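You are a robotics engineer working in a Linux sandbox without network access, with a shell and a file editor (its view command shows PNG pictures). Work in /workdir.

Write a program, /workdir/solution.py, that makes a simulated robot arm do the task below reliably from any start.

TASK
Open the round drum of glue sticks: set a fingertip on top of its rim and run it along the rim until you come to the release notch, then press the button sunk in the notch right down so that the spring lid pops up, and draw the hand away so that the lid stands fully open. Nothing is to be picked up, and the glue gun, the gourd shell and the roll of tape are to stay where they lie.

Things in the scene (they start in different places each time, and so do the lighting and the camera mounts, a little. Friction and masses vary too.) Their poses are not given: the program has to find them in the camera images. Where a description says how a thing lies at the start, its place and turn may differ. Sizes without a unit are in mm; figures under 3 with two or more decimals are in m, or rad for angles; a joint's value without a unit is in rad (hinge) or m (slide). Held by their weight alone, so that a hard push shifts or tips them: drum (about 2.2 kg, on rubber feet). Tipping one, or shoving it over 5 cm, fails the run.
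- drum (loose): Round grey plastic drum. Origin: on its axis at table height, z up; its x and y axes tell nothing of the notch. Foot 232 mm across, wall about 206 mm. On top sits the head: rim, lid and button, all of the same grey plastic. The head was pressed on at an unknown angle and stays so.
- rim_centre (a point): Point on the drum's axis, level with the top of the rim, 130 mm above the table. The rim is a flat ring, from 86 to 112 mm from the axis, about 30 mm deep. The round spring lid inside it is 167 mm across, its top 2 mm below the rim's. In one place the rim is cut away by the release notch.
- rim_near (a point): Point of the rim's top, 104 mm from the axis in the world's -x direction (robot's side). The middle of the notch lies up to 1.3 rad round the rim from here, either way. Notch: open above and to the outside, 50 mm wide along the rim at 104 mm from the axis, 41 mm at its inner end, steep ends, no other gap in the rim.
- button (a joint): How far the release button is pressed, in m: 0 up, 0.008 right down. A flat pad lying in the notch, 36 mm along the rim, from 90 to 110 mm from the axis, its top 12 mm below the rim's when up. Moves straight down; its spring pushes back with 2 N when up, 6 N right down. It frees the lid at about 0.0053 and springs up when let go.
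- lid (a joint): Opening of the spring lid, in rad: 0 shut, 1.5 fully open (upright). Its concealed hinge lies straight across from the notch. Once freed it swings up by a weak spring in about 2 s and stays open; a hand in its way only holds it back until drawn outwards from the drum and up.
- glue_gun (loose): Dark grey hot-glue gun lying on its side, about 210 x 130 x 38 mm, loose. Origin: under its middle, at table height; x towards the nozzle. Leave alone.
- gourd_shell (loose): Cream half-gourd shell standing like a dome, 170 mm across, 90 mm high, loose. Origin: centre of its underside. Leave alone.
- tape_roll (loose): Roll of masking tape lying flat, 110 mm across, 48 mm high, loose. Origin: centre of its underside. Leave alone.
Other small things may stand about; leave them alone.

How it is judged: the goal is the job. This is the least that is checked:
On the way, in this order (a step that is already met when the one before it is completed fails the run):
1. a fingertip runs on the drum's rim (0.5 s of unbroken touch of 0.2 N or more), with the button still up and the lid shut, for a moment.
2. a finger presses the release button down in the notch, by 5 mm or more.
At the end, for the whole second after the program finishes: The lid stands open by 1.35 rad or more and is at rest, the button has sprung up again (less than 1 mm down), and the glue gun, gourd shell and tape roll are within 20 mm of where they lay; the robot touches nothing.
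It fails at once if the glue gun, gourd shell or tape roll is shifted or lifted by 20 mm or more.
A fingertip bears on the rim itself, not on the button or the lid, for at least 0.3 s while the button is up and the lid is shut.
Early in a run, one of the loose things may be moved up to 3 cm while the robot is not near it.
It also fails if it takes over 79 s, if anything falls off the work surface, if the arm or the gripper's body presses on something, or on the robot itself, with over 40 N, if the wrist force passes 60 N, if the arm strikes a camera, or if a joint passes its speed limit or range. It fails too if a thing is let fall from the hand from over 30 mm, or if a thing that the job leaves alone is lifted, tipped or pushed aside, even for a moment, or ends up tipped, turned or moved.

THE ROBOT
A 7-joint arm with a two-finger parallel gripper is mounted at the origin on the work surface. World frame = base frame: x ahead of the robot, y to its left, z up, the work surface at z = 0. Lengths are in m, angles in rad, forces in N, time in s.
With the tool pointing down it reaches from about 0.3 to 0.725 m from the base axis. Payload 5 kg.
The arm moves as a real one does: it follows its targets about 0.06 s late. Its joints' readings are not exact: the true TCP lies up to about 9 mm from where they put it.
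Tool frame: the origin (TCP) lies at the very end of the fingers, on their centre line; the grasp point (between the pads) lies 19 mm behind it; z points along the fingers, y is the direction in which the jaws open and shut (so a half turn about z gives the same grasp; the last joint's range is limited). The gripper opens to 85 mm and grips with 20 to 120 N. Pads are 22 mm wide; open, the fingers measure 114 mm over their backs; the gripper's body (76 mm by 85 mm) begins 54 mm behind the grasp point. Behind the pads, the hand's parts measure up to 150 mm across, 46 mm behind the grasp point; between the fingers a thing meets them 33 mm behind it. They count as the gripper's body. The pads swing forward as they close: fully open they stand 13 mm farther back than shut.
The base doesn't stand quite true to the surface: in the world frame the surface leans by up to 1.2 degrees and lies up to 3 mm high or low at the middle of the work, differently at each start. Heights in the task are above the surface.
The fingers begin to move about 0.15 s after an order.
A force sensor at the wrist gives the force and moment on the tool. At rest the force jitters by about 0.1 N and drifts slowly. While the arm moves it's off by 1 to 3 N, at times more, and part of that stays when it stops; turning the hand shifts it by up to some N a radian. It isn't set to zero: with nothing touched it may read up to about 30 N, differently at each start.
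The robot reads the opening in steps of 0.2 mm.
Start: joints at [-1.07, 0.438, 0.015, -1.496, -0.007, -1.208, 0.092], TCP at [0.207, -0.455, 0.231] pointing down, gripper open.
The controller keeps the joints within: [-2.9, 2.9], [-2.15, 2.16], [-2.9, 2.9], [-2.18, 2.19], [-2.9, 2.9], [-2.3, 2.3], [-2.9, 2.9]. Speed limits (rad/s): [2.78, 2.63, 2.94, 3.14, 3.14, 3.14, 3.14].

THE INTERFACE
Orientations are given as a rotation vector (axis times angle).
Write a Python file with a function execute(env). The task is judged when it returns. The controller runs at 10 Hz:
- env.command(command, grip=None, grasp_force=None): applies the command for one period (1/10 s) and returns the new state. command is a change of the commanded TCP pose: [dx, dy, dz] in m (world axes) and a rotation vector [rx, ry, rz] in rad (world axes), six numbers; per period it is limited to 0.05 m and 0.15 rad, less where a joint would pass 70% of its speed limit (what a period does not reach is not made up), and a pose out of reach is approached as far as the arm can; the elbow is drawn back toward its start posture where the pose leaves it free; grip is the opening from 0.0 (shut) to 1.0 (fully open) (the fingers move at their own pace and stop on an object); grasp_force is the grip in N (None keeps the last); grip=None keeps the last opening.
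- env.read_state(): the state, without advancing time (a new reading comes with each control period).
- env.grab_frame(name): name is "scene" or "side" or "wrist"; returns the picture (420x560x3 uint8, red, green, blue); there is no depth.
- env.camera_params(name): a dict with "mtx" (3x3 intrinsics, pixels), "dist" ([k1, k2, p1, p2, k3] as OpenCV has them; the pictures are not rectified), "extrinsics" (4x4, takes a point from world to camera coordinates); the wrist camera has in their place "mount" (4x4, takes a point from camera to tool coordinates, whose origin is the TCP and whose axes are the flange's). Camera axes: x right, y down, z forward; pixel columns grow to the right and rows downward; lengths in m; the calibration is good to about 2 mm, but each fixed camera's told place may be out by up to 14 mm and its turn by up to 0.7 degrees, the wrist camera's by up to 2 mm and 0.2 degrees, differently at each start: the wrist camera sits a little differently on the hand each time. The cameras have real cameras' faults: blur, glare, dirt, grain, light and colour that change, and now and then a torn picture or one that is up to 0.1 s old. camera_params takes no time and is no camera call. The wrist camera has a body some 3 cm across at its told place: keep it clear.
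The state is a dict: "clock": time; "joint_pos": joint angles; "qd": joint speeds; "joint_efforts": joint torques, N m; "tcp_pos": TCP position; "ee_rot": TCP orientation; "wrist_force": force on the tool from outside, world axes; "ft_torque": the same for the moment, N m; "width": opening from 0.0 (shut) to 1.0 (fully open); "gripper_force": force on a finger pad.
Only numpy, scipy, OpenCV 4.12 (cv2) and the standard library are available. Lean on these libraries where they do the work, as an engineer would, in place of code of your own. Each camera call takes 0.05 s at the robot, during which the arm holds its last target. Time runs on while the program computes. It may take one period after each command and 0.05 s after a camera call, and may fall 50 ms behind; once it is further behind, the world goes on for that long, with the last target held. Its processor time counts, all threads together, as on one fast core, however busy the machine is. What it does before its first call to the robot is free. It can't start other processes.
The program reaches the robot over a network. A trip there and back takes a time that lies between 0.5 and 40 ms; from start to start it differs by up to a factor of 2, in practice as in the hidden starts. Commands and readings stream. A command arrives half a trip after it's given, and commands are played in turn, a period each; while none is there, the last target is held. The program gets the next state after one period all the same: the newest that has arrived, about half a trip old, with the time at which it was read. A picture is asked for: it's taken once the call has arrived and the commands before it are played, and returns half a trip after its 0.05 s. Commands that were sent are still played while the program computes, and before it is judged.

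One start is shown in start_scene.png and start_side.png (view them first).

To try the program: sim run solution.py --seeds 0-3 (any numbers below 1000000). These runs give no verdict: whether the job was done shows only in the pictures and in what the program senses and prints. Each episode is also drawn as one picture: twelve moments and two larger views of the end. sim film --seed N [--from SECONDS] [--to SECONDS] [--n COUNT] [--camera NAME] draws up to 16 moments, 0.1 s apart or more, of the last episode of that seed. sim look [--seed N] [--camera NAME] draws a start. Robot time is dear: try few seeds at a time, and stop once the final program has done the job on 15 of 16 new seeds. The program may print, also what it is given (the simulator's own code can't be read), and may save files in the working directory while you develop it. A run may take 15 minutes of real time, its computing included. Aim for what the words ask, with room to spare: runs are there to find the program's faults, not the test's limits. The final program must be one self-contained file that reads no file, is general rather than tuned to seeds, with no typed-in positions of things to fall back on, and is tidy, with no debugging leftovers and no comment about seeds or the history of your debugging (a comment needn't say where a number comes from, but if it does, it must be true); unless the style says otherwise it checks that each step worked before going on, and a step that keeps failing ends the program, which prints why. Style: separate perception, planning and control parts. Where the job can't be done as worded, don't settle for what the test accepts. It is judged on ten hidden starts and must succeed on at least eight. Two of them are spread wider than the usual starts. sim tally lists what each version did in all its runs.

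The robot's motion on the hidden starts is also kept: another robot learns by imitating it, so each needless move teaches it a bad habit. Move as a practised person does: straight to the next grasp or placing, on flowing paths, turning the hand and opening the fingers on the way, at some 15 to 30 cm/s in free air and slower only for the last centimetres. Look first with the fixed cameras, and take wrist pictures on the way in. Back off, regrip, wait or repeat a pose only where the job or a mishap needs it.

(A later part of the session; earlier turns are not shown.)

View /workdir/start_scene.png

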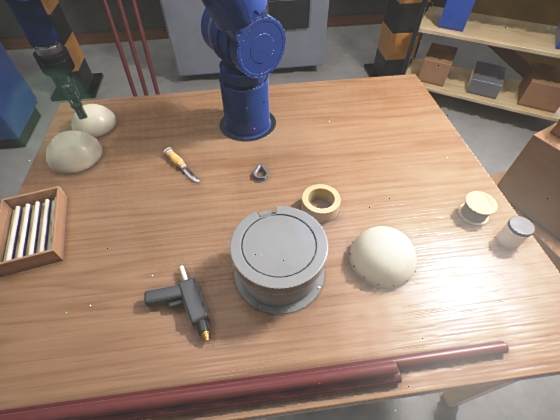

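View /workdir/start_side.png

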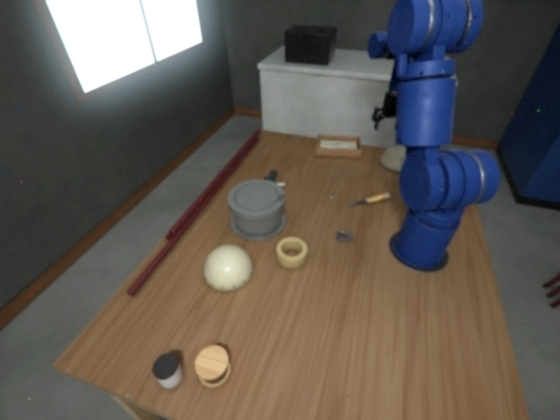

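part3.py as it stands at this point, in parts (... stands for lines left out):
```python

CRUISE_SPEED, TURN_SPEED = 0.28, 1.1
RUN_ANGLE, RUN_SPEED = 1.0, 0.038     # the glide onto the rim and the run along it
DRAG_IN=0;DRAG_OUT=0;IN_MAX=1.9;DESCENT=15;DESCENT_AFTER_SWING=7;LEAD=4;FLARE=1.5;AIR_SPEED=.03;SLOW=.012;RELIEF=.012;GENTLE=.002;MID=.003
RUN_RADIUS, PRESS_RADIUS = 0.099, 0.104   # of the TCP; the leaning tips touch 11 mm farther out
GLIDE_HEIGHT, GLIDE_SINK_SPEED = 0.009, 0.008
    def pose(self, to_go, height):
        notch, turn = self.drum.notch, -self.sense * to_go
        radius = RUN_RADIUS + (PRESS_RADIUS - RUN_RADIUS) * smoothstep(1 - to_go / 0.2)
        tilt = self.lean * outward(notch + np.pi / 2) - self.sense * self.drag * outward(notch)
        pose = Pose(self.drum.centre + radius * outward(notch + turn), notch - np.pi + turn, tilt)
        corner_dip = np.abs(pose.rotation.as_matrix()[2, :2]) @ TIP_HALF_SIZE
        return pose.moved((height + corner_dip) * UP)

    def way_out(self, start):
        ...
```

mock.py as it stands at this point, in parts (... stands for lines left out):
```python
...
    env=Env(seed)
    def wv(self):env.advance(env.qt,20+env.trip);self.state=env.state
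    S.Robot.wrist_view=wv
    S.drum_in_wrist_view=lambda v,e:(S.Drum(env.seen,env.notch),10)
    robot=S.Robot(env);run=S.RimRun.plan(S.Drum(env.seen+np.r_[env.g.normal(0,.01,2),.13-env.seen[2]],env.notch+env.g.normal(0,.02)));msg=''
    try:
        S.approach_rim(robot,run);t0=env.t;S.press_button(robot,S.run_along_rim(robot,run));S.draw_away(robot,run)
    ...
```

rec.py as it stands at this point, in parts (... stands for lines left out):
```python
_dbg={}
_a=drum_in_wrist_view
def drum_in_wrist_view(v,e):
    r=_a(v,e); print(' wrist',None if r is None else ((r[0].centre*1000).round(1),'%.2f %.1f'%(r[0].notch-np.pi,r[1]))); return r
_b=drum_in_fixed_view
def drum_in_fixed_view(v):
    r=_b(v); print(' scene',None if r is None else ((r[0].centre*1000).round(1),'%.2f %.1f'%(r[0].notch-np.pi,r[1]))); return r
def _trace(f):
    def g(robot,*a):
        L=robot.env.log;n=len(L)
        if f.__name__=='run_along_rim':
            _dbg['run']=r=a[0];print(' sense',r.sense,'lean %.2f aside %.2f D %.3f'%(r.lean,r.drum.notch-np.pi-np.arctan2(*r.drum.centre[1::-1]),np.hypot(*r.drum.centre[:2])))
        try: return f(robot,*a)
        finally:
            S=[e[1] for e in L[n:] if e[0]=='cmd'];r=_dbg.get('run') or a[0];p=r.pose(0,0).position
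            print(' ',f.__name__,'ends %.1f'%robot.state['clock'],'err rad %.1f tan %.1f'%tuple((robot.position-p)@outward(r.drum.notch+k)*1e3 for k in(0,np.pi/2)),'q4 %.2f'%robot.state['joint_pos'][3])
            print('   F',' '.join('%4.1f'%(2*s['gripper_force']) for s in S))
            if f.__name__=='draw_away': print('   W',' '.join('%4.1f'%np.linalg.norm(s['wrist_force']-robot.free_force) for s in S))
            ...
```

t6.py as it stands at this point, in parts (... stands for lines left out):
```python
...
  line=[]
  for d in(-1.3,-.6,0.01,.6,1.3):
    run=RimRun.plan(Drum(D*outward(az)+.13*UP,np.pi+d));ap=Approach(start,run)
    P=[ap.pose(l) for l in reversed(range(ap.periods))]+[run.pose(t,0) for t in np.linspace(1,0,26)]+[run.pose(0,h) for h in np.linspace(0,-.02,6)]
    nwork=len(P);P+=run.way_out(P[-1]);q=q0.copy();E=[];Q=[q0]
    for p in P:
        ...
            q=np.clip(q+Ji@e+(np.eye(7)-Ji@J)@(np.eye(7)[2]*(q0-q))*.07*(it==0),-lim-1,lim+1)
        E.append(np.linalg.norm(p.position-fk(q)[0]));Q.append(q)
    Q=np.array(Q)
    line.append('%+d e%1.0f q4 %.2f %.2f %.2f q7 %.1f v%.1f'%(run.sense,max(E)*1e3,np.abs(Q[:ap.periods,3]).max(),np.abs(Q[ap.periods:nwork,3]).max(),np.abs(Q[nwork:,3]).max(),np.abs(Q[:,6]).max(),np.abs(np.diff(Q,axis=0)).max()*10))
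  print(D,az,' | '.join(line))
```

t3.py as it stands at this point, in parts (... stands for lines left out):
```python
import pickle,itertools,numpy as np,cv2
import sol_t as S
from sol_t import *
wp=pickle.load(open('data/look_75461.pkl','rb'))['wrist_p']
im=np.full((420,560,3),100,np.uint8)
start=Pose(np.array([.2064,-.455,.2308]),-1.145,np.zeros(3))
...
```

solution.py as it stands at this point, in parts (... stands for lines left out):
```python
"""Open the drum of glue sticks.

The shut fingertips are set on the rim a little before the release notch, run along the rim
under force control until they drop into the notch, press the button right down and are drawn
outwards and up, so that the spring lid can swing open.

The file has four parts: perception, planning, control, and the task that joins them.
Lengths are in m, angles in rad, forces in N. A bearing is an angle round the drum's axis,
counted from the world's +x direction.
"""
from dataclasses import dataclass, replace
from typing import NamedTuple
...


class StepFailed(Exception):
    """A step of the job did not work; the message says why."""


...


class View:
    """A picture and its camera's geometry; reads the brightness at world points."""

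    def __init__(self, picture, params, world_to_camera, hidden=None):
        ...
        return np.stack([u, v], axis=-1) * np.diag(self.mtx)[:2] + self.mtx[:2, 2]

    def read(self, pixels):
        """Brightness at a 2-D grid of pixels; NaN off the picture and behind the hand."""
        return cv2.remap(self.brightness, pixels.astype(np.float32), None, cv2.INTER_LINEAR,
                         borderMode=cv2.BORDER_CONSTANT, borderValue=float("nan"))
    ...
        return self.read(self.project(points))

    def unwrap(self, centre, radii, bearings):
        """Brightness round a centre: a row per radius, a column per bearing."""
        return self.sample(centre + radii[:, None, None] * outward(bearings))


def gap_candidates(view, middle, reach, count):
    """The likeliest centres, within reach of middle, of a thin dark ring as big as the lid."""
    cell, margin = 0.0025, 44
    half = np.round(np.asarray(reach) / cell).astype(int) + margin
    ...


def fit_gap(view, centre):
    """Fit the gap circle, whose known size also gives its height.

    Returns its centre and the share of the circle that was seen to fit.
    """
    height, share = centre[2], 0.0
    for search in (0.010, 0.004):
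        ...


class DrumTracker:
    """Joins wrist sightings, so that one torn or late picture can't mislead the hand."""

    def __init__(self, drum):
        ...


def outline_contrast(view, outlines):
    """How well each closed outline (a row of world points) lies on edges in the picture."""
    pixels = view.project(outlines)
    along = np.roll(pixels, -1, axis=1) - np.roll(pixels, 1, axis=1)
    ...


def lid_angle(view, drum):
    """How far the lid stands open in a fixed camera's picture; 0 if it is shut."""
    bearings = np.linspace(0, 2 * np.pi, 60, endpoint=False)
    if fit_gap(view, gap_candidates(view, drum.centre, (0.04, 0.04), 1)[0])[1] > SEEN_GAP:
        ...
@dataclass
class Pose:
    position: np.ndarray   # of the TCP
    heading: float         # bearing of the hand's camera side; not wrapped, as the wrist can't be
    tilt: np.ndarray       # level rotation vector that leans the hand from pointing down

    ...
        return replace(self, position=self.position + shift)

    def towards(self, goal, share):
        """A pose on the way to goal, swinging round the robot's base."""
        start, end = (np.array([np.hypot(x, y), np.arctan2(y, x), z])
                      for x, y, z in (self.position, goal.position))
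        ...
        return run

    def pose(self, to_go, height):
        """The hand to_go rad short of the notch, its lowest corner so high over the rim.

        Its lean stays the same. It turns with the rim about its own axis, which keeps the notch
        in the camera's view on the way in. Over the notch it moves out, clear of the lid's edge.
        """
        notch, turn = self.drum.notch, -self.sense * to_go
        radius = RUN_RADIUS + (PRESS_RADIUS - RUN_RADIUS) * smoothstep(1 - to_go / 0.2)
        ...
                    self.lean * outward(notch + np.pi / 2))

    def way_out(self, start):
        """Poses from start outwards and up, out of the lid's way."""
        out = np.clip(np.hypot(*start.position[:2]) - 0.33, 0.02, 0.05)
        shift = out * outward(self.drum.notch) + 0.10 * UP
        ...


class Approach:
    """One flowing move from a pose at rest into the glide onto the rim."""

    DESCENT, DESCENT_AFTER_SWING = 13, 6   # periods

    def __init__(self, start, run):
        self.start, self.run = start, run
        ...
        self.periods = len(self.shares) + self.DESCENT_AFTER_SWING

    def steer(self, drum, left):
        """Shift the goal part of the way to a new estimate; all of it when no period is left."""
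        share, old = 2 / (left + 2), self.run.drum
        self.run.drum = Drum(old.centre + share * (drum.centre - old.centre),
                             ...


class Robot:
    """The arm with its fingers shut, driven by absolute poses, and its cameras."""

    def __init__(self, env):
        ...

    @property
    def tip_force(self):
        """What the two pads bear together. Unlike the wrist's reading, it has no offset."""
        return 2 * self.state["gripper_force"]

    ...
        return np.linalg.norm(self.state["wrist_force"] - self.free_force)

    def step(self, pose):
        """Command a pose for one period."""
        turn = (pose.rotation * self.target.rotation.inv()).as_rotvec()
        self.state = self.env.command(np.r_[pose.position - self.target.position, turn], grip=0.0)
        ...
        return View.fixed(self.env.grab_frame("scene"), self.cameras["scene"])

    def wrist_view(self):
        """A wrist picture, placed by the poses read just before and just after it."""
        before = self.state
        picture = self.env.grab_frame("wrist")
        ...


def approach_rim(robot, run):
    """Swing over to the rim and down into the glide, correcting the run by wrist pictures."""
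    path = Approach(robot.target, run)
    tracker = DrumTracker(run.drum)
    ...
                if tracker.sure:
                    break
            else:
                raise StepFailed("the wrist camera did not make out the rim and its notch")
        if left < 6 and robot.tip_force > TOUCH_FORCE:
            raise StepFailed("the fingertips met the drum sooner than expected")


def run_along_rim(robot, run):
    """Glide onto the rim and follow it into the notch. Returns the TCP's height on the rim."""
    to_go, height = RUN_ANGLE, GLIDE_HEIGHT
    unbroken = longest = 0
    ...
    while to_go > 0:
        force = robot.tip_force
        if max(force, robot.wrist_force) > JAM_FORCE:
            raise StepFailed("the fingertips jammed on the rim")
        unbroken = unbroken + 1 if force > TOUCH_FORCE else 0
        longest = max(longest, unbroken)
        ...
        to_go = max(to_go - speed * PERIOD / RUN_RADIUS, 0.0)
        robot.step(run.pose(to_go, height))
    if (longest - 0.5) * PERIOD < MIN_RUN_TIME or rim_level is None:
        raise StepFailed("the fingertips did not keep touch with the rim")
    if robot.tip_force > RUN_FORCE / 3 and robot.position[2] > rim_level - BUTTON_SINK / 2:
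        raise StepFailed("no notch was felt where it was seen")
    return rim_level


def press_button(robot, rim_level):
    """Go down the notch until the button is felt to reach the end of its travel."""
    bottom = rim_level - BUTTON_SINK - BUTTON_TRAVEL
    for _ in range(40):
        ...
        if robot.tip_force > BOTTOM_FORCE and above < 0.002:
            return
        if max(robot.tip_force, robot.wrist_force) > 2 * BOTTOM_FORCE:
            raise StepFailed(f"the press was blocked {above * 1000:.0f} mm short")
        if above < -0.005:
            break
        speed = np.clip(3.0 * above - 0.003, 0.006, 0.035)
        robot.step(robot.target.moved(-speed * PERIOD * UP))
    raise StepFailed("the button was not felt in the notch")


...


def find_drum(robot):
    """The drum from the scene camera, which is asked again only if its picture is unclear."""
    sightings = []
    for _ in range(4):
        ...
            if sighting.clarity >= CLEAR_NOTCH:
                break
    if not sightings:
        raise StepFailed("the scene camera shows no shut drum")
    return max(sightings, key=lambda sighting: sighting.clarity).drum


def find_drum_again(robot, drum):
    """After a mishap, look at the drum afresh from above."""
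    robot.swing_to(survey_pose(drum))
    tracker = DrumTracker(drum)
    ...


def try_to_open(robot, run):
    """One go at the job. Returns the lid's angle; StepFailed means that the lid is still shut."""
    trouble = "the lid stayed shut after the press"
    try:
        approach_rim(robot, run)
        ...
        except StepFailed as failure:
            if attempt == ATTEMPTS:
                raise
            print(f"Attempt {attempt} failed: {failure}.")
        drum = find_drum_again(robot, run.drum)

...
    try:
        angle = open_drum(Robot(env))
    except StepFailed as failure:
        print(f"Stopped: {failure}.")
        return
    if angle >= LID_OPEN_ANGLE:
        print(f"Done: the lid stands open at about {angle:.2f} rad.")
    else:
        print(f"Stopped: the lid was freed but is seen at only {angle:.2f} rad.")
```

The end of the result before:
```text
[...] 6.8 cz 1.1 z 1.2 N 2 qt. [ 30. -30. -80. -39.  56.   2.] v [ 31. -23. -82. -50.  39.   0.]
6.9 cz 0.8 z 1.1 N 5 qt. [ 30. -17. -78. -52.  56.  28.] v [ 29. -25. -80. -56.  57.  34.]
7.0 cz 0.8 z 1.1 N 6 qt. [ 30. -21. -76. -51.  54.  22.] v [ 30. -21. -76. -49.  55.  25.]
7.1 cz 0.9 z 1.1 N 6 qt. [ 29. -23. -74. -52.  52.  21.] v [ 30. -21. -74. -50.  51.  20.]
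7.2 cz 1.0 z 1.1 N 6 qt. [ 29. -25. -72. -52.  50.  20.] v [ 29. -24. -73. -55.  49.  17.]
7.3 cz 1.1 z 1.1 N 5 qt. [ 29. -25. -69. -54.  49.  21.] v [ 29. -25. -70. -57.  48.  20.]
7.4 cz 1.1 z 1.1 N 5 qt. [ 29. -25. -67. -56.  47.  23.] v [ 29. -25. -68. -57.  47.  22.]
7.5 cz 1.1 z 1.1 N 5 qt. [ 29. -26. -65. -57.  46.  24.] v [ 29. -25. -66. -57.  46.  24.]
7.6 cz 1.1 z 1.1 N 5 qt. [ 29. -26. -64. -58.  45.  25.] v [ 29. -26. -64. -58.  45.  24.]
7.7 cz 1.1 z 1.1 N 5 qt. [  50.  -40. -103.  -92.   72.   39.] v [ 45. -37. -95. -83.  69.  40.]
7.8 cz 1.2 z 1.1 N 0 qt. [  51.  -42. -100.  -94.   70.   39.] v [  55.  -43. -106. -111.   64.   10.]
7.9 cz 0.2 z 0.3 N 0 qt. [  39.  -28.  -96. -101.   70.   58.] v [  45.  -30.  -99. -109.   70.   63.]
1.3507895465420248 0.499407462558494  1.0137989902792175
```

```bash
cd /workdir; python3 - <<'E'
s=open('part3.py').read()
s=s.replace("        return pose.moved((height + corner_dip) * UP)","""        k = SLOPE * np.clip((0.66 - np.hypot(*self.drum.centre[:2])) / 0.1, 0, 1)
        back = k * max(height - 0.002, 0) * smoothstep(to_go / .3) * outward(np.arctan2(*pose.position[1::-1]))
        return pose.moved((height + corner_dip) * UP + back)""")
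s=s.replace("notch - np.pi + turn, tilt)","np.clip(notch - np.pi + turn, az - HMAX, az + HMAX), tilt)").replace("        tilt = self.lean * out","        az = np.arctan2(*self.drum.centre[1::-1])\n        tilt = self.lean * out")
s=s.replace("DRAG_IN=0;","SLOPE=0;HMAX=9;")
open('part3.py','w').write(s)
E
cat part[1-4].py > sol_t.py; export OMP_NUM_THREADS=1; cat > b3.py <<'E'
import mock,numpy as np,sys
from multiprocessing import Pool
base=dict(GLIDE_HEIGHT=.0105,GLIDE_SINK_SPEED=.009,AIR_SPEED=.038,RUN_SPEED=.038,RUN_ANGLE=1.15,LEAD=3,FLARE=1.25,GENTLE=.002,MID=.006,RELIEF=.012,RUN_FORCE=5,SLOW=.024)
A=[];Bs=[]
for s in range(2000):
    e=mock.Env(s);(A if abs(e.notch-np.pi-np.arctan2(e.c[1],e.c[0]))>1.2 else Bs).append(s)
def rep(o,base=base):
  with Pool(4) as P:
    print(o)
    for S in(A[:160],Bs[:240]):
        m=P.map(mock.episode,[(s,{**base,**o}) for s in S])
        print('   fail',sum(bool(x['msg']) for x in m),'broken',sum(x['breaks']>0 for x in m),'peak',np.percentile([x['peak'] for x in m],[50,90,98,100]).round(0),'drag %.0f'%max(x['drag'] for x in m),'arc',np.percentile([x['arc'] for x in m],[0,5,50]).round(),'t %.1f'%np.mean([x['t'] for x in m]),flush=True)
if __name__=='__main__':
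  for o in({},{'HMAX':2.5},{'HMAX':2.0},{'SLOPE':1},{'SLOPE':2},{'SLOPE':2,'HMAX':2.5}):rep(o)
E
python3 b3.py
```

```text
{}
   fail 7 broken 48 peak [ 8. 29. 37. 43.] drag 19 arc [ 1. 20. 48.] t 9.7
   fail 0 broken 13 peak [ 7.  9. 12. 22.] drag 12 arc [28. 38. 53.] t 9.3
{'HMAX': 2.5}
   fail 2 broken 42 peak [ 8. 21. 28. 34.] drag 9 arc [11. 31. 50.] t 9.8
   fail 0 broken 13 peak [ 7.  9. 12. 22.] drag 12 arc [28. 38. 53.] t 9.3
{'HMAX': 2.0}
   fail 0 broken 30 peak [ 8. 14. 27. 38.] drag 15 arc [25. 32. 52.] t 9.6
   fail 0 broken 10 peak [ 7.  9. 10. 12.] drag 12 arc [18. 38. 53.] t 9.2
{'SLOPE': 1}
   fail 0 broken 30 peak [ 7. 13. 20. 32.] drag 9 arc [26. 34. 52.] t 9.9
   fail 0 broken 9 peak [ 7.  9. 11. 13.] drag 12 arc [28. 39. 53.] t 9.3
{'SLOPE': 2}
   fail 0 broken 23 peak [ 8. 13. 17. 31.] drag 6 arc [28. 34. 53.] t 10.0
   fail 0 broken 21 peak [ 7.  9. 12. 13.] drag 12 arc [28. 39. 54.] t 9.4
{'SLOPE': 2, 'HMAX': 2.5}
   fail 0 broken 25 peak [ 8. 13. 19. 22.] drag 8 arc [27. 34. 54.] t 10.0
   fail 0 broken 21 peak [ 7.  9. 12. 13.] drag 12 arc [28. 39. 54.] t 9.4
```

```bash
cd /workdir; cat > solution.py <<'E'
"""Open the drum of glue sticks.

The shut fingertips glide onto the rim some way before the release notch, run along it under
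force control until they drop into the notch, press the button right down, and are drawn
outwards and up so that the spring lid can swing open.

The file has four parts: perception, planning, control, and the task that joins them.
Lengths are in m, angles in rad, forces in N. A bearing is an angle about the vertical, counted
from the world's +x direction.
"""
from dataclasses import dataclass, replace

import cv2
import numpy as np
from scipy.ndimage import gaussian_filter1d, maximum_filter1d, uniform_filter1d
from scipy.optimize import least_squares
from scipy.spatial.distance import pdist
from scipy.spatial.transform import Rotation, Slerp

PERIOD = 0.1
UP = np.array([0.0, 0.0, 1.0])

# The drum, as the task describes it.
RIM_HEIGHT = 0.130
RIM_INNER, RIM_OUTER = 0.086, 0.112
LID_RADIUS, LID_SINK = 0.0835, 0.002        # its top lies so far below the rim's
GAP_RADIUS = (LID_RADIUS + RIM_INNER) / 2   # the dark line between lid and rim
NOTCH_HALF_ANGLE = 0.24
NOTCH_SPREAD = 1.3                          # either way from the robot's side
BUTTON_SINK, BUTTON_TRAVEL = 0.012, 0.008
LID_FULL_ANGLE, LID_OPEN_ANGLE = 1.5, 1.35
LID_SWING_TIME = 2.0


class StepFailed(Exception):
    """A step of the job did not work; the message says why."""


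@dataclass
class Drum:
    centre: np.ndarray   # on the axis, level with the top of the rim
    notch: float         # bearing of the middle of the notch from the axis
    clarity: float       # how clearly the notch was seen


def outward(bearing):
    """Level unit vector(s) along the bearing(s)."""
    bearing = np.asarray(bearing, float)
    return np.stack([np.cos(bearing), np.sin(bearing), np.zeros_like(bearing)], axis=-1)


def bearing_of(vector):
    return np.arctan2(vector[1], vector[0])


# ----------------------------------------------------------------------------- perception

SEEN_GAP = 0.55                       # least share of the gap circle that shows a shut lid
CLEAR_AFAR, CLEAR_CLOSE = 2.5, 4.5    # least clarity of a notch that is believed
HINGE_BEHIND, HINGE_ABOVE = 0.078, 0.003   # the rim's centre; fitted to pictures of the open lid

# Where the shut hand shows in the wrist picture (column, row), with a margin.
HAND_OUTLINE = np.array([(0, 380), (165, 296), (225, 296), (232, 236), (340, 236), (347, 296),
                         (405, 296), (559, 376), (559, 419), (0, 419)], np.int32)


class View:
    """A picture and its camera's geometry; reads the brightness at world points."""

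    def __init__(self, picture, params, world_to_camera, hidden=None):
        self.mtx = np.asarray(params["mtx"], float)
        self.dist = np.asarray(params["dist"], float)
        self.rotation, self.shift = world_to_camera[:3, :3], world_to_camera[:3, 3]
        self.eye = -self.rotation.T @ self.shift
        grey = cv2.cvtColor(picture, cv2.COLOR_RGB2GRAY).astype(np.float32)
        # On a log scale, contrast hardly depends on the lighting.
        self.brightness = np.log(cv2.GaussianBlur(grey, (0, 0), 0.7) + 10.0)
        if hidden is not None:
            cv2.fillPoly(self.brightness, [hidden], float("nan"))

    @classmethod
    def fixed(cls, picture, params):
        return cls(picture, params, np.asarray(params["extrinsics"], float))

    @classmethod
    def wrist(cls, picture, params, tool_to_world):
        return cls(picture, params, np.linalg.inv(tool_to_world @ params["mount"]), HAND_OUTLINE)

    def project(self, points):
        """Pixels of world points: as cv2.projectPoints, but without its costly Jacobian."""
        local = points @ self.rotation.T + self.shift
        x, y = (local[..., i] / np.maximum(local[..., 2], 1e-3) for i in (0, 1))
        k1, k2, p1, p2, k3 = self.dist
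        r2 = np.minimum(x * x + y * y, 1.5)
        radial = 1 + r2 * (k1 + r2 * (k2 + r2 * k3))
        u = x * radial + 2 * p1 * x * y + p2 * (r2 + 2 * x * x)
        v = y * radial + 2 * p2 * x * y + p1 * (r2 + 2 * y * y)
        return np.stack([u, v], axis=-1) * np.diag(self.mtx)[:2] + self.mtx[:2, 2]

    def read(self, pixels):
        """Brightness at a 2-D grid of pixels; NaN off the picture and behind the hand."""
        return cv2.remap(self.brightness, pixels.astype(np.float32), None, cv2.INTER_LINEAR,
                         borderMode=cv2.BORDER_CONSTANT, borderValue=float("nan"))

    def unwrap(self, centre, radii, bearings):
        """Brightness round a centre: a row per radius, a column per bearing."""
        return self.read(self.project(centre + radii[:, None, None] * outward(bearings)))


def gap_candidates(view, middle, reach, count):
    """The likeliest centres, within reach of middle, of a thin dark ring as big as the lid."""
    cell, margin = 0.0025, 44
    half = np.round(np.asarray(reach) / cell).astype(int) + margin
    offsets = np.mgrid[-half[0]:half[0] + 1, -half[1]:half[1] + 1, 0:1][..., 0] * cell
    grid = middle + np.moveaxis(offsets, 0, -1)
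    top = view.read(view.project(grid))
    unseen = cv2.dilate(np.isnan(top).astype(np.uint8), np.ones((5, 5), np.uint8)) > 0
    lines = cv2.morphologyEx(np.nan_to_num(top), cv2.MORPH_BLACKHAT,
                             cv2.getStructuringElement(cv2.MORPH_ELLIPSE, (5, 5)))
    lines = np.where(unseen, 0, np.minimum(lines, 0.1)).astype(np.float32)

    radius = np.hypot(*np.mgrid[-margin:margin + 1, -margin:margin + 1]) * cell

    def band(offset, half_width):
        inside = np.abs(radius - GAP_RADIUS - offset) <= half_width
        return inside / inside.sum()

    ring = band(0, 0.004) - 0.5 * band(-0.017, 0.008) - 0.5 * band(0.014, 0.005)
    score = cv2.matchTemplate(lines, ring.astype(np.float32), cv2.TM_CCORR)
    centres = []
    for _ in range(count):
        column, row = cv2.minMaxLoc(score)[3]
        centres.append(grid[row + margin, column + margin])
        cv2.circle(score, (column, row), 12, -1.0, -1)
    return centres


def gap_points(view, centre, search, spoke_count):
    """On each spoke, the darkest thin line within search of the gap, if there is one."""
    step, flank = 0.0005, 8
    steps = round(search / step) + flank
    radii = GAP_RADIUS + np.arange(-steps, steps + 1) * step
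    bearings = np.linspace(0, 2 * np.pi, 3 * spoke_count, endpoint=False)
    spokes = view.unwrap(centre, radii, bearings).reshape(len(radii), -1, 3).mean(axis=2)
    spokes = gaussian_filter1d(spokes, 1.5, axis=0, mode="nearest", truncate=2)
    inner, outer = spokes[:-2 * flank], spokes[2 * flank:]
    # The gap has the same plastic on both sides, which an outline against a shadow has not.
    depth = np.minimum(inner, outer) - spokes[flank:-flank] - 0.5 * np.abs(inner - outer)
    depth = np.nan_to_num(depth, nan=-1.0)
    found = depth.max(axis=0) > 0.025
    radius = radii[flank:-flank][depth.argmax(axis=0)]
    return (centre + radius[:, None] * outward(bearings[1::3]))[found]


def fit_gap(view, guess, spoke_count=120):
    """Fit the gap circle, whose known size also gives its height.

    Returns its centre and the share of the circle that was seen to fit.
    """
    def misfit(centre, rays):
        on_plane = view.eye[:2] + rays[:, :2] / rays[:, 2:] * (centre[2] - view.eye[2])
        off_circle = np.linalg.norm(on_plane - centre[:2], axis=1) - GAP_RADIUS
        return np.append(off_circle, 0.03 * (centre[2] - guess[2])) * 1000

    centre = guess
    for search in (0.010, 0.004):
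        rays = gap_points(view, centre, search, spoke_count) - view.eye
        if len(rays) < 20:
            return centre, 0.0
        fit = least_squares(misfit, centre, args=(rays,), loss="cauchy", x_scale=0.001, max_nfev=12)
        centre = fit.x
    return centre, np.sum(np.abs(fit.fun[:-1]) < 1.5) / spoke_count


def find_gap(view, middle, reach, tries):
    """The best fit of the gap circle within reach of middle."""
    fits = [fit_gap(view, guess) for guess in gap_candidates(view, middle, reach, tries)]
    return max(fits, key=lambda fit: fit[1])


def find_notch(view, centre):
    """Bearing of the notch, and how clearly it stands out.

    The notch is two radial edges its own width apart, with plain rim on either side.
    """
    step, plain = 0.01, 12
    half, count = round(NOTCH_HALF_ANGLE / step), round((NOTCH_SPREAD + 0.2) / step)
    bearings = np.pi + np.arange(-count - half - plain, count + half + plain + 1) * step
    rim = view.unwrap(centre, np.linspace(RIM_INNER + 0.005, RIM_OUTER - 0.004, 18), bearings)
    slope = gaussian_filter1d(rim, 1.5, axis=1, order=1, mode="nearest")
    edge = np.abs(slope.reshape(3, 6, -1).mean(axis=1)).mean(axis=0)
    seen = np.isfinite(edge)
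    if seen.sum() < 3 * half:
        return np.pi, 0.0
    noise = np.percentile(edge[seen], 30) + 0.001
    edge = np.sqrt(np.where(seen, edge, 0.0) / noise)
    ends, beside = maximum_filter1d(edge, 3), uniform_filter1d(edge, 7)
    middles = np.arange(2 * count + 1) + half + plain
    score = (np.sqrt(ends[middles - half] * ends[middles + half])
             + uniform_filter1d(edge, 2 * half + 1)[middles]
             - beside[middles - half - 8] - beside[middles + half + 8])
    score[~(seen[middles - half - 2] & seen[middles + half + 2])] = 0.0
    return bearings[middles[score.argmax()]], score.max()


def drum_in_fixed_view(view):
    """The shut drum, searched for wherever the arm could work on it; or None."""
    centre, share = find_gap(view, np.array([0.57, 0.0, RIM_HEIGHT]), (0.27, 0.45), 4)
    if share < SEEN_GAP:
        return None
    # From afar the rim's known height is better than the one that its size gives.
    ray = centre - view.eye
    return Drum(view.eye + ray * (RIM_HEIGHT - view.eye[2]) / ray[2], *find_notch(view, centre))


def drum_in_wrist_view(view, expected):
    """The shut drum, searched for near where it is expected; or None."""
    centre, share = find_gap(view, expected.centre, (0.07, 0.07), 2)
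    if share < 0.22 or abs(centre[2] - RIM_HEIGHT) > 0.025:
        return None
    return Drum(centre + LID_SINK * UP, *find_notch(view, centre))


class DrumTracker:
    """Joins wrist sightings, so that one torn or late picture can't mislead the hand."""

    def __init__(self, drum):
        self.drum = drum
        self.sightings = []

    def add(self, view):
        sighting = drum_in_wrist_view(view, self.drum)
        if sighting is None:
            return
        self.sightings.append(sighting)
        clearest = max(self.sightings, key=lambda drum: drum.clarity)
        self.drum = replace(clearest if clearest.clarity >= CLEAR_CLOSE else self.drum,
                            centre=np.median(self.recent_centres(), axis=0))

    def recent_centres(self):
        return [drum.centre for drum in self.sightings[-3:]]

    @property
    def sure(self):
        """Whether two recent sightings agree on the centre and the notch has been seen clearly."""
        return (len(self.sightings) >= 2 and pdist(self.recent_centres()).min() < 0.005
                and self.drum.clarity >= CLEAR_AFAR)


def outline_contrast(view, outlines):
    """How well each closed outline (a row of world points) lies on edges in the picture."""
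    pixels = view.project(outlines)
    along = np.roll(pixels, -1, axis=1) - np.roll(pixels, 1, axis=1)
    across = along[..., ::-1] * [1, -1] / (np.linalg.norm(along, axis=-1, keepdims=True) + 1e-6)
    step = np.abs(view.read(pixels + across) - view.read(pixels - across))
    return np.minimum(np.nan_to_num(step), 0.15).mean(axis=1)


def lid_angle(view, drum):
    """How far the lid stands open in a fixed camera's picture; 0 if it is shut."""
    if find_gap(view, drum.centre, (0.04, 0.04), 1)[1] > SEEN_GAP:
        return 0.0
    # Find the rim afresh in this picture, so that the camera's placing error drops out.
    bearings = np.linspace(0, 2 * np.pi, 60, endpoint=False)
    centres = drum.centre + np.mgrid[-14:15, -14:15, 0:1].reshape(3, -1).T * 0.0025
    rim = sum(outline_contrast(view, centres[:, None] + radius * outward(bearings))
              for radius in (RIM_INNER, RIM_OUTER))
    front, side = outward(drum.notch), outward(drum.notch + np.pi / 2)
    hinge = centres[rim.argmax()] - HINGE_BEHIND * front + HINGE_ABOVE * UP
    angles = np.arange(0.3, LID_FULL_ANGLE + 0.15, 0.02)
    lid_front = np.outer(np.cos(angles), front) + np.outer(np.sin(angles), UP)
    outlines = hinge + LID_RADIUS * ((1 + np.cos(bearings))[:, None] * lid_front[:, None]
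                                     + np.outer(np.sin(bearings), side))
    return angles[outline_contrast(view, outlines).argmax()]


# ------------------------------------------------------------------------------- planning

TIP_HALF_SIZE = np.array([0.011, 0.0065])   # of the shut fingertips: across and along the rim
HAND_LENGTH = 0.36           # from the TCP to the wrist's bending joint
WRIST_REACH = (0.35, 0.71)   # that joint's usable distance from the base axis, low over the table
HEADING_RANGE = 2.55         # either way from straight ahead; the last joint allows a little more
LEAN = 0.14                  # outwards, which takes the hand and its camera out of the lid's sweep

CRUISE_SPEED, TURN_SPEED = 0.28, 1.1
RUN_ANGLE, RUN_SPEED = 1.15, 0.038            # the glide onto the rim and the run along it
RUN_RADIUS, PRESS_RADIUS = 0.099, 0.104
GLIDE_HEIGHT, GLIDE_SINK_SPEED = 0.0105, 0.009


def smoothstep(x):
    x = np.clip(x, 0.0, 1.0)
    return x * x * (3 - 2 * x)


def progress(duration, speed_up, slow_down):
    """Share of the way, up to 1, after each period of a move with eased ends."""
    t = (np.arange(round(duration / PERIOD)) + 0.5) * PERIOD
    speed = smoothstep(t / speed_up) * smoothstep(t[::-1] / slow_down)
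    return np.cumsum(speed) / speed.sum()


@dataclass
class Pose:
    position: np.ndarray   # of the TCP
    heading: float         # bearing of the hand's camera side; not wrapped, as the wrist can't be
    tilt: np.ndarray       # level rotation vector that leans the hand from pointing down

    @property
    def rotation(self):
        return Rotation.from_rotvec(self.tilt) * Rotation.from_euler("ZX", [self.heading, np.pi])

    @property
    def wrist_reach(self):
        wrist = self.position - HAND_LENGTH * self.rotation.as_matrix()[:, 2]
        return np.hypot(*wrist[:2])

    def moved(self, shift):
        return replace(self, position=self.position + shift)

    def towards(self, goal, share):
        """A pose on the way to goal, swinging round the robot's base."""
        start, end = (np.array([np.hypot(*p[:2]), bearing_of(p), p[2]])
                      for p in (self.position, goal.position))
        reach, bearing, height = start + share * (end - start)
        return Pose(reach * outward(bearing) + height * UP,
                    self.heading + share * (goal.heading - self.heading),
                    self.tilt + share * (goal.tilt - self.tilt))

    def swing_shares(self, goal):
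        """The share of the way to goal after each period, at a brisk pace."""
        way = np.array([self.towards(goal, s).position for s in np.linspace(0, 1, 10)])
        length = np.linalg.norm(np.diff(way, axis=0), axis=1).sum()
        turn = abs(goal.heading - self.heading)
        return progress(max(length / CRUISE_SPEED, turn / TURN_SPEED, 0.8) + 0.75, 0.6, 0.9)


@dataclass
class RimRun:
    """The hand's poses round the rim to the notch, and away from it."""

    drum: Drum
    sense: float   # +1 anticlockwise, -1 clockwise, seen from above
    lean: float    # of the hand at the notch, outwards
    trail: float   # of the hand at the notch, forwards, so that the fingertips trail

    @classmethod
    def plan(cls, drum):
        """Choose the side to come from and the hand's lean: the first choice within reach.

        The finger is drawn towards the base. Pushed away from it, the tip tends to dig in; and
        where the run passes the rim's nearest point, joints reverse, stick and break the touch.
        """
        inwards = -np.copysign(1.0, drum.notch - np.pi - bearing_of(drum.centre))
        choices = [cls(drum, sense, lean, trail) for sense in (inwards, -inwards)
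                   for trail in (0.0, 0.1, 0.2, 0.3) for lean in np.linspace(LEAN, 0.02, 5)]
        return (next((run for run in choices if run.overreach() == 0), None)
                or min(choices, key=cls.overreach))

    def overreach(self):
        """How far the run would take the wrist out of its reach, either way."""
        reach = [self.pose(share * (RUN_ANGLE + 0.1), share * GLIDE_HEIGHT).wrist_reach
                 for share in (0.0, 0.5, 1.0)]
        return max(WRIST_REACH[0] - min(reach), max(reach) - WRIST_REACH[1], 0.0)

    def pose(self, to_go, height):
        """The hand to_go rad short of the notch, its lowest corner so high over the rim.

        Its lean stays the same. It turns with the rim about its own axis, which keeps the notch
        in the camera's view on the way in. Over the notch it moves out, clear of the lid's edge.
        """
        notch, ahead = self.drum.notch, bearing_of(self.drum.centre)
        bearing = notch - self.sense * to_go
        forwards = self.sense * outward(notch + np.pi / 2)
        over_notch = smoothstep(1 - to_go / 0.2)
        position = self.drum.centre + RUN_RADIUS * outward(bearing) + over_notch * (
            (PRESS_RADIUS - RUN_RADIUS) * outward(notch) - self.trail * BUTTON_SINK * forwards)
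        pose = Pose(position, np.clip(bearing - np.pi, ahead - HEADING_RANGE, ahead + HEADING_RANGE),
                    np.cross(UP, self.lean * outward(notch) + self.trail * forwards))
        corner_dip = np.abs(pose.rotation.as_matrix()[2, :2]) @ TIP_HALF_SIZE
        # The glide slopes towards the base, so the joints already move as they will on the rim.
        slope = (1 - over_notch) * 1.2 * np.clip(height - 0.002, 0.0, GLIDE_HEIGHT)
        return pose.moved((height + corner_dip) * UP + slope * outward(bearing_of(position)))

    def way_out(self, start):
        """Poses from start outwards and up, out of the lid's way."""
        out = np.clip(np.hypot(*start.position[:2]) - 0.33, 0.02, 0.05)
        shift = out * outward(self.drum.notch) + 0.10 * UP
        overreach = max(start.moved(shift).wrist_reach - WRIST_REACH[1], 0.0)
        back = -overreach * outward(bearing_of(start.position))
        return [start.moved(share * shift + share ** 2 * back) for share in progress(0.9, 0.3, 0.5)]


def survey_pose(drum):
    """A pose from which the wrist camera sees all of the rim where the notch can be."""
    return RimRun.plan(replace(drum, notch=np.pi)).pose(0.0, 0.13)


class Approach:
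    """One flowing move from a pose at rest into the glide onto the rim.

    Its moments are counted in periods left until the glide begins.
    """

    DESCENT_BEGINS, SWING_ENDS, RUN_BEGINS = 15, 7, 3
    LOOKS, LAST_LOOK = (11, 9), 8

    def __init__(self, start, run):
        self.start, self.run = start, run
        self.shares = start.swing_shares(run.pose(RUN_ANGLE, 0.1))
        self.periods = len(self.shares) + self.SWING_ENDS

    def steer(self, drum, left):
        """Shift the goal part of the way to a new estimate; all of it when no period is left."""
        share, old = 2 / (left + 2), self.run.drum
        self.run.drum = replace(drum, centre=old.centre + share * (drum.centre - old.centre),
                                notch=old.notch + share * (drum.notch - old.notch))

    def pose(self, left):
        early = min(left, self.RUN_BEGINS) * PERIOD
        goal = self.run.pose(RUN_ANGLE + early * RUN_SPEED / RUN_RADIUS,
                             GLIDE_HEIGHT + early * GLIDE_SINK_SPEED)
        pose = self.start.towards(goal, self.shares[min(self.periods - left, len(self.shares)) - 1])
        high, low = self.start.position[2], goal.position[2]
        pose.position[2] = low + (high - low) * smoothstep(left / self.DESCENT_BEGINS) ** 1.25
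        return pose


# -------------------------------------------------------------------------------- control

TOUCH_FORCE = 0.3
RUN_FORCE = 5.0       # light: twice as much can drag the drum along
BOTTOM_FORCE = 8.0    # more than the button's spring can give
JAM_FORCE = 40.0
WANTED_RUN_TIME, LEAST_RUN_PERIODS = 1.1, 7   # of unbroken touch along the rim

# The speed at which the hand climbs, for the force on the fingertips.
FORCES = RUN_FORCE * np.array([0.0, 0.5, 1.0, 2.0, 4.0])
CLIMB_SPEEDS = [-GLIDE_SINK_SPEED, -0.002, 0.0, 0.006, 0.012]


class Robot:
    """The arm with its fingers shut, driven by absolute poses, and its cameras."""

    def __init__(self, env):
        self.env = env
        self.cameras = {name: env.camera_params(name) for name in ("scene", "wrist")}
        self.state = env.read_state()
        camera_side = Rotation.from_rotvec(self.state["ee_rot"]).as_matrix()[:, 0]
        self.target = Pose(self.position, bearing_of(camera_side), np.zeros(3))
        self.free_force = np.array(self.state["wrist_force"])

    @property
    def position(self):
        return np.array(self.state["tcp_pos"])

    @property
    def tip_force(self):
        """What the two pads bear together. Unlike the wrist's reading, it has no offset."""
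        return 2 * self.state["gripper_force"]

    @property
    def load(self):
        """The greater of the forces felt by the pads and by the wrist."""
        return max(self.tip_force, np.linalg.norm(self.state["wrist_force"] - self.free_force))

    def step(self, pose):
        """Command a pose for one period."""
        turn = (pose.rotation * self.target.rotation.inv()).as_rotvec()
        self.state = self.env.command(np.r_[pose.position - self.target.position, turn], grip=0.0)
        self.target = pose

    def swing_to(self, goal):
        start = self.target
        for share in start.swing_shares(goal):
            self.step(start.towards(goal, share))

    def wait(self, duration):
        for _ in range(round(duration / PERIOD)):
            self.step(self.target)

    def scene_view(self):
        return View.fixed(self.env.grab_frame("scene"), self.cameras["scene"])

    def wrist_view(self):
        """A wrist picture, placed by the poses read just before and just after it."""
        before = self.state
        picture = self.env.grab_frame("wrist")
        after = self.state = self.env.read_state()
        share = 1 - 0.05 / max(after["clock"] - before["clock"], 0.05)
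        turning = Slerp([0, 1], Rotation.from_rotvec([before["ee_rot"], after["ee_rot"]]))
        pose = np.eye(4)
        pose[:3, :3] = turning(share).as_matrix()
        pose[:3, 3] = (1 - share) * np.array(before["tcp_pos"]) + share * self.position
        return View.wrist(picture, self.cameras["wrist"], pose)


def look_until_sure(robot, tracker):
    """Take more wrist pictures if needed: the first on the move, the others at rest."""
    for pause in (0.0, 0.2, 0.2, 0.2):
        if tracker.sure:
            break
        robot.wait(pause)
        tracker.add(robot.wrist_view())
    return tracker.sure


def approach_rim(robot, run):
    """Swing over to the rim and down into the glide, correcting the run by wrist pictures."""
    path = Approach(robot.target, run)
    tracker = DrumTracker(run.drum)
    for left in reversed(range(path.periods)):
        path.steer(tracker.drum, left)
        robot.step(path.pose(left))
        if left in path.LOOKS:
            tracker.add(robot.wrist_view())
        elif left == path.LAST_LOOK and not look_until_sure(robot, tracker):
            raise StepFailed("the wrist camera did not make out the rim and its notch")
        elif left < path.LAST_LOOK and robot.tip_force > 2 * RUN_FORCE:
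            raise StepFailed("the fingertips met the drum sooner than expected")


def run_along_rim(robot, run):
    """Glide onto the rim and follow it into the notch. Returns the TCP's height on the rim."""
    to_go, height = RUN_ANGLE, GLIDE_HEIGHT
    unbroken = longest = 0
    rim_level = None
    while to_go > 0:
        if robot.load > JAM_FORCE:
            raise StepFailed("the fingertips jammed on the rim")
        unbroken = unbroken + 1 if robot.tip_force > TOUCH_FORCE else 0
        longest = max(longest, unbroken)
        speed = min(RUN_SPEED, 0.01 + 4 * to_go * RUN_RADIUS)
        if to_go > NOTCH_HALF_ANGLE:
            if unbroken:
                rim_level = robot.position[2]
            if longest * PERIOD < WANTED_RUN_TIME - PERIOD:   # a late landing: make the rim last
                rim_left = (to_go - NOTCH_HALF_ANGLE) * RUN_RADIUS - TIP_HALF_SIZE[1]
                speed = np.clip(rim_left / (WANTED_RUN_TIME - unbroken * PERIOD), 0.022, speed)
        height += np.interp(robot.tip_force, FORCES, CLIMB_SPEEDS) * PERIOD
        to_go = max(to_go - speed * PERIOD / RUN_RADIUS, 0.0)
        robot.step(run.pose(to_go, height))
    if longest < LEAST_RUN_PERIODS or rim_level is None:
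        raise StepFailed("the fingertips did not keep touch with the rim")
    if robot.tip_force > TOUCH_FORCE and robot.position[2] > rim_level - BUTTON_SINK / 2:
        raise StepFailed("no notch was felt where it was seen")
    return rim_level


def press_button(robot, rim_level):
    """Go down the notch until the button is felt to reach the end of its travel."""
    bottom = rim_level - BUTTON_SINK - BUTTON_TRAVEL
    for _ in range(40):
        above = robot.position[2] - bottom
        if robot.tip_force > BOTTOM_FORCE and above < 0.002:
            return
        if robot.load > 2 * BOTTOM_FORCE:
            raise StepFailed(f"the press was blocked {above * 1000:.0f} mm short")
        if above < -0.005:
            break
        speed = np.clip(3.0 * above - 0.003, 0.006, 0.035)
        robot.step(robot.target.moved(-speed * PERIOD * UP))
    raise StepFailed("the button was not felt in the notch")


def draw_away(robot, run):
    for pose in run.way_out(robot.target):
        robot.step(pose)


# ----------------------------------------------------------------------------------- task

ATTEMPTS = 3


def find_drum(robot):
    """The drum from the scene camera, which is asked again only if its picture is unclear."""
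    sightings = []
    for _ in range(4):
        drum = drum_in_fixed_view(robot.scene_view())
        if drum is not None:
            sightings.append(drum)
            if drum.clarity >= CLEAR_AFAR:
                break
    if not sightings:
        raise StepFailed("the scene camera shows no shut drum")
    return max(sightings, key=lambda drum: drum.clarity)


def find_drum_again(robot, drum):
    """After a mishap, look at the drum afresh from above."""
    robot.swing_to(survey_pose(drum))
    tracker = DrumTracker(replace(drum, clarity=0.0))
    return tracker.drum if look_until_sure(robot, tracker) else find_drum(robot)


def settled_lid_angle(robot, drum):
    """Watch the lid, with the hand drawn away, until it stands open and still or stays shut."""
    robot.wait(LID_SWING_TIME / 2)
    angle = lid_angle(robot.scene_view(), drum)
    for _ in range(8):
        robot.wait(0.4)
        last, angle = angle, lid_angle(robot.scene_view(), drum)
        if abs(angle - last) < 0.05 and (angle == 0 or angle >= LID_OPEN_ANGLE):
            break
    return angle


def try_to_open(robot, run):
    """One go at the job. Returns the lid's angle; StepFailed means that the lid is still shut."""
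    trouble = "the lid stayed shut after the press"
    try:
        approach_rim(robot, run)
        rim_level = run_along_rim(robot, run)
    except StepFailed:
        draw_away(robot, run)
        raise
    try:
        press_button(robot, rim_level)
    except StepFailed as failure:   # a press that fell short may have freed the lid even so
        trouble = str(failure)
    draw_away(robot, run)
    angle = settled_lid_angle(robot, run.drum)
    if angle == 0:
        raise StepFailed(trouble)
    return angle


def open_drum(robot):
    drum = find_drum(robot)
    for attempt in range(1, ATTEMPTS):
        run = RimRun.plan(drum)
        try:
            return try_to_open(robot, run)
        except StepFailed as failure:
            print(f"Attempt {attempt} failed: {failure}.")
        drum = find_drum_again(robot, run.drum)
    return try_to_open(robot, RimRun.plan(drum))


def execute(env):
    try:
        angle = open_drum(Robot(env))
    except StepFailed as failure:
        print(f"Stopped: {failure}.")
        return
    if angle >= LID_OPEN_ANGLE:
        print(f"Done: the lid stands open at about {angle:.2f} rad.")
    else:
        print(f"Stopped: the lid was freed but is seen at only {angle:.2f} rad.")
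E
cp solution.py sol_t.py; export OMP_NUM_THREADS=1
python3 - <<'E'
s=open('mock.py').read()
s=s.replace("(S.Drum(env.seen,env.notch),10)","S.Drum(env.seen,env.notch,10)").replace("env.notch+env.g.normal(0,.02)))","env.notch+env.g.normal(0,.02),5))")
open('mock.py','w').write(s)
s=open('rec.py').read()
s=s.replace("r[0].centre","r.centre").replace("r[0].notch-np.pi,r[1]","r.notch-np.pi,r.clarity").replace("'lean %.2f aside","'trail',r.trail,'lean %.2f aside").replace("'q4 %.2f'%robot.state['joint_pos'][3]","'q4 %.2f q7max %.2f q3max %.2f'%(robot.state['joint_pos'][3],*[max(abs(e[1]['joint_pos'][j]) for e in L) for j in(6,2)])")
open('rec.py','w').write(s)
s=open('t6.py').read().replace("np.pi+d))","np.pi+d,5))").replace("np.linspace(1,0,26)","np.linspace(1.15,0,30)").replace("'%+d e%1.0f","'%+d %.1f e%1.0f").replace("%(run.sense,","%(run.sense*np.sign(az-d),run.trail,");open('t6.py','w').write(s)
E
python3 -c "
import b3;b3.rep({},{})"; python3 t6.py
cat > t3.py <<'E'
import pickle,itertools,time,numpy as np,cv2
from sol_t import *
wp=pickle.load(open('data/look_75461.pkl','rb'))['wrist_p']
im=np.full((420,560,3),100,np.uint8)
start=Pose(np.array([.2064,-.455,.2308]),-1.145,np.zeros(3))
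for (x,y) in [(.5,0),(.65,0),(.47,.24),(.62,.2),(.47,-.22),(.64,-.18)]:
    line=[]
    for d in np.linspace(-1.3,1.3,11):
        run=RimRun.plan(Drum(np.array([x,y,.13]),np.pi+d,5));ap=Approach(start,run);r=''
        for left in(13,12,11,10,9,8,7):
            p=ap.pose(left+1);T=np.eye(4);T[:3,:3]=p.rotation.as_matrix();T[:3,3]=p.position
            v=View.wrist(im,wp,T)
            r+='.#'[int(np.isfinite(v.unwrap(run.drum.centre,np.array([.091,.108]),np.pi+d+np.linspace(-.33,.33,20))).all())]
        line.append(r)
    print(x,y,*line)
E
python3 t3.py
```

```text
{}
   fail 0 broken 17 peak [ 8. 11. 18. 24.] drag 9 arc [27. 34. 54.] t 9.8
   fail 0 broken 13 peak [ 7.  9. 11. 15.] drag 22 arc [34. 40. 54.] t 9.3
0.45 -0.5 +1 0.0 e0 q4 1.67 2.16 2.16 q7 2.4 v1.6 | -1 0.2 e0 q4 2.00 2.15 2.16 q7 0.9 v0.7 | +1 0.0 e0 q4 1.77 2.07 2.08 q7 1.8 v0.9 | +1 0.0 e0 q4 1.64 1.91 1.91 q7 2.4 v1.0 | +1 0.0 e0 q4 1.50 1.59 1.60 q7 2.6 v0.9
0.45 0 +1 0.0 e0 q4 1.50 1.94 1.94 q7 2.9 v1.2 | +1 0.0 e0 q4 1.72 2.16 2.16 q7 2.2 v0.9 | +1 0.3 e0 q4 2.06 2.20 2.21 q7 0.8 v0.6 | +1 0.0 e0 q4 1.78 2.08 2.08 q7 1.9 v0.7 | +1 0.0 e0 q4 1.59 1.82 1.82 q7 2.5 v0.8
0.45 0.5 +1 0.0 e0 q4 1.50 1.69 1.69 q7 2.9 v0.9 | +1 0.0 e0 q4 1.62 2.05 2.05 q7 2.8 v0.9 | +1 0.0 e0 q4 1.76 2.16 2.16 q7 2.1 v0.6 | -1 0.2 e0 q4 1.93 2.11 2.11 q7 1.3 v0.6 | +1 0.0 e0 q4 1.78 2.05 2.06 q7 2.1 v0.7
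0.475 -0.5 +1 0.0 e0 q4 1.59 2.09 2.09 q7 2.4 v1.5 | +1 0.0 e0 q4 1.79 2.15 2.16 q7 1.7 v1.1 | +1 0.0 e0 q4 1.76 2.06 2.07 q7 1.8 v0.9 | +1 0.0 e0 q4 1.55 1.84 1.84 q7 2.4 v0.9 | +1 0.0 e0 q4 1.50 1.51 1.51 q7 2.6 v0.9
0.475 0 +1 0.0 e0 q4 1.50 1.86 1.87 q7 2.8 v1.1 | +1 0.0 e0 q4 1.72 2.18 2.18 q7 2.3 v0.9 | +1 0.0 e0 q4 1.90 2.10 2.11 q7 1.3 v0.7 | +1 0.0 e0 q4 1.77 2.06 2.06 q7 1.9 v0.8 | +1 0.0 e0 q4 1.50 1.74 1.75 q7 2.5 v0.8
0.475 0.5 +1 0.0 e0 q4 1.50 1.60 1.61 q7 2.9 v0.8 | +1 0.0 e0 q4 1.52 1.98 1.98 q7 2.8 v0.8 | +1 0.0 e0 q4 1.77 2.18 2.19 q7 2.2 v0.7 | +1 0.0 e0 q4 1.89 2.11 2.11 q7 1.3 v0.6 | +1 0.0 e0 q4 1.70 1.98 1.99 q7 2.1 v0.7
0.5 -0.5 +1 0.0 e0 q4 1.50 2.02 2.02 q7 2.4 v1.5 | +1 0.0 e0 q4 1.78 2.15 2.16 q7 1.7 v1.1 | +1 0.0 e0 q4 1.71 2.01 2.01 q7 1.9 v0.9 | +1 0.0 e0 q4 1.50 1.76 1.76 q7 2.4 v0.9 | +1 0.0 e0 q4 1.50 1.42 1.42 q7 2.6 v0.9
0.5 0 +1 0.0 e0 q4 1.50 1.78 1.79 q7 2.8 v1.1 | +1 0.0 e0 q4 1.63 2.10 2.11 q7 2.3 v0.9 | +1 0.0 e0 q4 1.89 2.09 2.10 q7 1.3 v0.7 | +1 0.0 e0 q4 1.69 1.98 1.99 q7 1.9 v0.8 | +1 0.0 e0 q4 1.50 1.67 1.67 q7 2.5 v0.8
0.5 0.5 +1 0.0 e0 q4 1.50 1.51 1.51 q7 2.9 v0.8 | +1 0.0 e0 q4 1.50 1.90 1.90 q7 2.7 v0.8 | +1 0.0 e0 q4 1.71 2.15 2.15 q7 2.2 v0.7 | +1 0.0 e0 q4 1.88 2.09 2.10 q7 1.3 v0.6 | +1 0.0 e0 q4 1.62 1.91 1.91 q7 2.1 v0.7
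0.53 -0.5 +1 0.0 e0 q4 1.50 1.93 1.93 q7 2.4 v1.5 | +1 0.0 e0 q4 1.72 2.10 2.11 q7 1.7 v1.1 | +1 0.0 e0 q4 1.61 1.92 1.93 q7 1.8 v0.9 | +1 0.0 e0 q4 1.50 1.67 1.67 q7 2.4 v0.9 | +1 0.0 e0 q4 1.50 1.30 1.31 q7 2.6 v0.9
0.53 0 +1 0.0 e0 q4 1.50 1.68 1.69 q7 2.8 v1.1 | +1 0.0 e0 q4 1.53 2.01 2.02 q7 2.3 v0.9 | +1 0.0 e0 q4 1.84 2.03 2.04 q7 1.2 v0.7 | +1 0.0 e0 q4 1.59 1.89 1.90 q7 1.9 v0.7 | +1 0.0 e0 q4 1.50 1.57 1.57 q7 2.5 v0.8
0.53 0.5 +1 0.0 e0 q4 1.50 1.39 1.39 q7 2.8 v0.8 | +1 0.0 e0 q4 1.50 1.80 1.80 q7 2.7 v0.8 | +1 0.0 e0 q4 1.61 2.06 2.06 q7 2.2 v0.7 | +1 0.0 e0 q4 1.82 2.03 2.04 q7 1.3 v0.6 | +1 0.0 e0 q4 1.52 1.82 1.82 q7 2.1 v0.7
0.68 -0.5 +1 0.1 e0 q4 1.50 1.50 1.50 q7 2.3 v1.1 | +1 0.0 e0 q4 1.50 1.62 1.65 q7 1.6 v0.9 | +1 0.0 e0 q4 1.50 1.42 1.44 q7 1.8 v0.9 | +1 0.2 e0 q4 1.50 1.40 1.40 q7 2.3 v0.9 | +1 0.3 e0 q4 1.50 1.06 1.06 q7 2.7 v0.9
0.68 0 +1 0.2 e0 q4 1.50 1.38 1.39 q7 2.8 v0.9 | +1 0.0 e0 q4 1.50 1.49 1.50 q7 2.2 v0.7 | +1 0.0 e0 q4 1.50 1.53 1.58 q7 1.2 v0.6 | +1 0.0 e0 q4 1.50 1.39 1.40 q7 1.8 v0.7 | +1 0.2 e0 q4 1.50 1.28 1.29 q7 2.5 v0.8
0.68 0.5 +1 0.3 e0 q4 1.50 1.17 1.17 q7 2.9 v0.8 | +1 0.2 e0 q4 1.50 1.50 1.51 q7 2.6 v0.7 | +1 0.0 e0 q4 1.50 1.54 1.56 q7 2.1 v0.6 | +1 0.0 e0 q4 1.50 1.53 1.58 q7 1.3 v0.5 | +1 0.1 e0 q4 1.50 1.42 1.42 q7 2.0 v0.6
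0.71 -0.5 +1 0.2 e0 q4 1.50 1.49 1.49 q7 2.2 v1.1 | +1 0.0 e0 q4 1.50 1.50 1.54 q7 1.6 v0.8 | +1 0.0 e0 q4 1.50 1.30 1.33 q7 1.8 v0.9 | +1 0.2 e0 q4 1.50 1.28 1.28 q7 2.3 v0.9 | +1 0.3 e0 q4 1.50 1.02 1.03 q7 2.5 v0.9
0.71 0 +1 0.3 e0 q4 1.50 1.41 1.41 q7 2.7 v0.9 | +1 0.1 e0 q4 1.50 1.46 1.47 q7 2.1 v0.7 | +1 0.0 e0 q4 1.50 1.42 1.48 q7 1.2 v0.6 | +1 0.1 e0 q4 1.50 1.37 1.40 q7 1.8 v0.7 | +1 0.3 e0 q4 1.50 1.31 1.31 q7 2.4 v0.8
0.71 0.5 +1 0.3 e0 q4 1.50 1.09 1.10 q7 2.8 v1.0 | +1 0.2 e0 q4 1.50 1.37 1.38 q7 2.6 v0.8 | +1 0.0 e0 q4 1.50 1.42 1.44 q7 2.0 v0.8 | +1 0.0 e0 q4 1.50 1.41 1.47 q7 1.3 v0.6 | +1 0.2 e0 q4 1.50 1.42 1.43 q7 1.9 v0.6
0.5 0 ....... ....... ....... ....... ###.... ....... ....... ....... ....... ....... ###....
0.65 0 ....... ....... ....... ###.... ####... ....... ....... ....... ....... ....... .......
0.47 0.24 ....... ....... ....... ....... ....... #...... ###.... ....... ....... ....... .......
0.62 0.2 ....... ....... ....... ....... ##..... ###.... ####... ....... ....... ....... .......
0.47 -0.22 ....... #...... ##..... ###.... ....... ....... ###.... ###.... ###.... ###.... ###....
0.64 -0.18 ....... #...... ###.... ####... ....... ....... ....... ....... ....... ....... ##.....
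```

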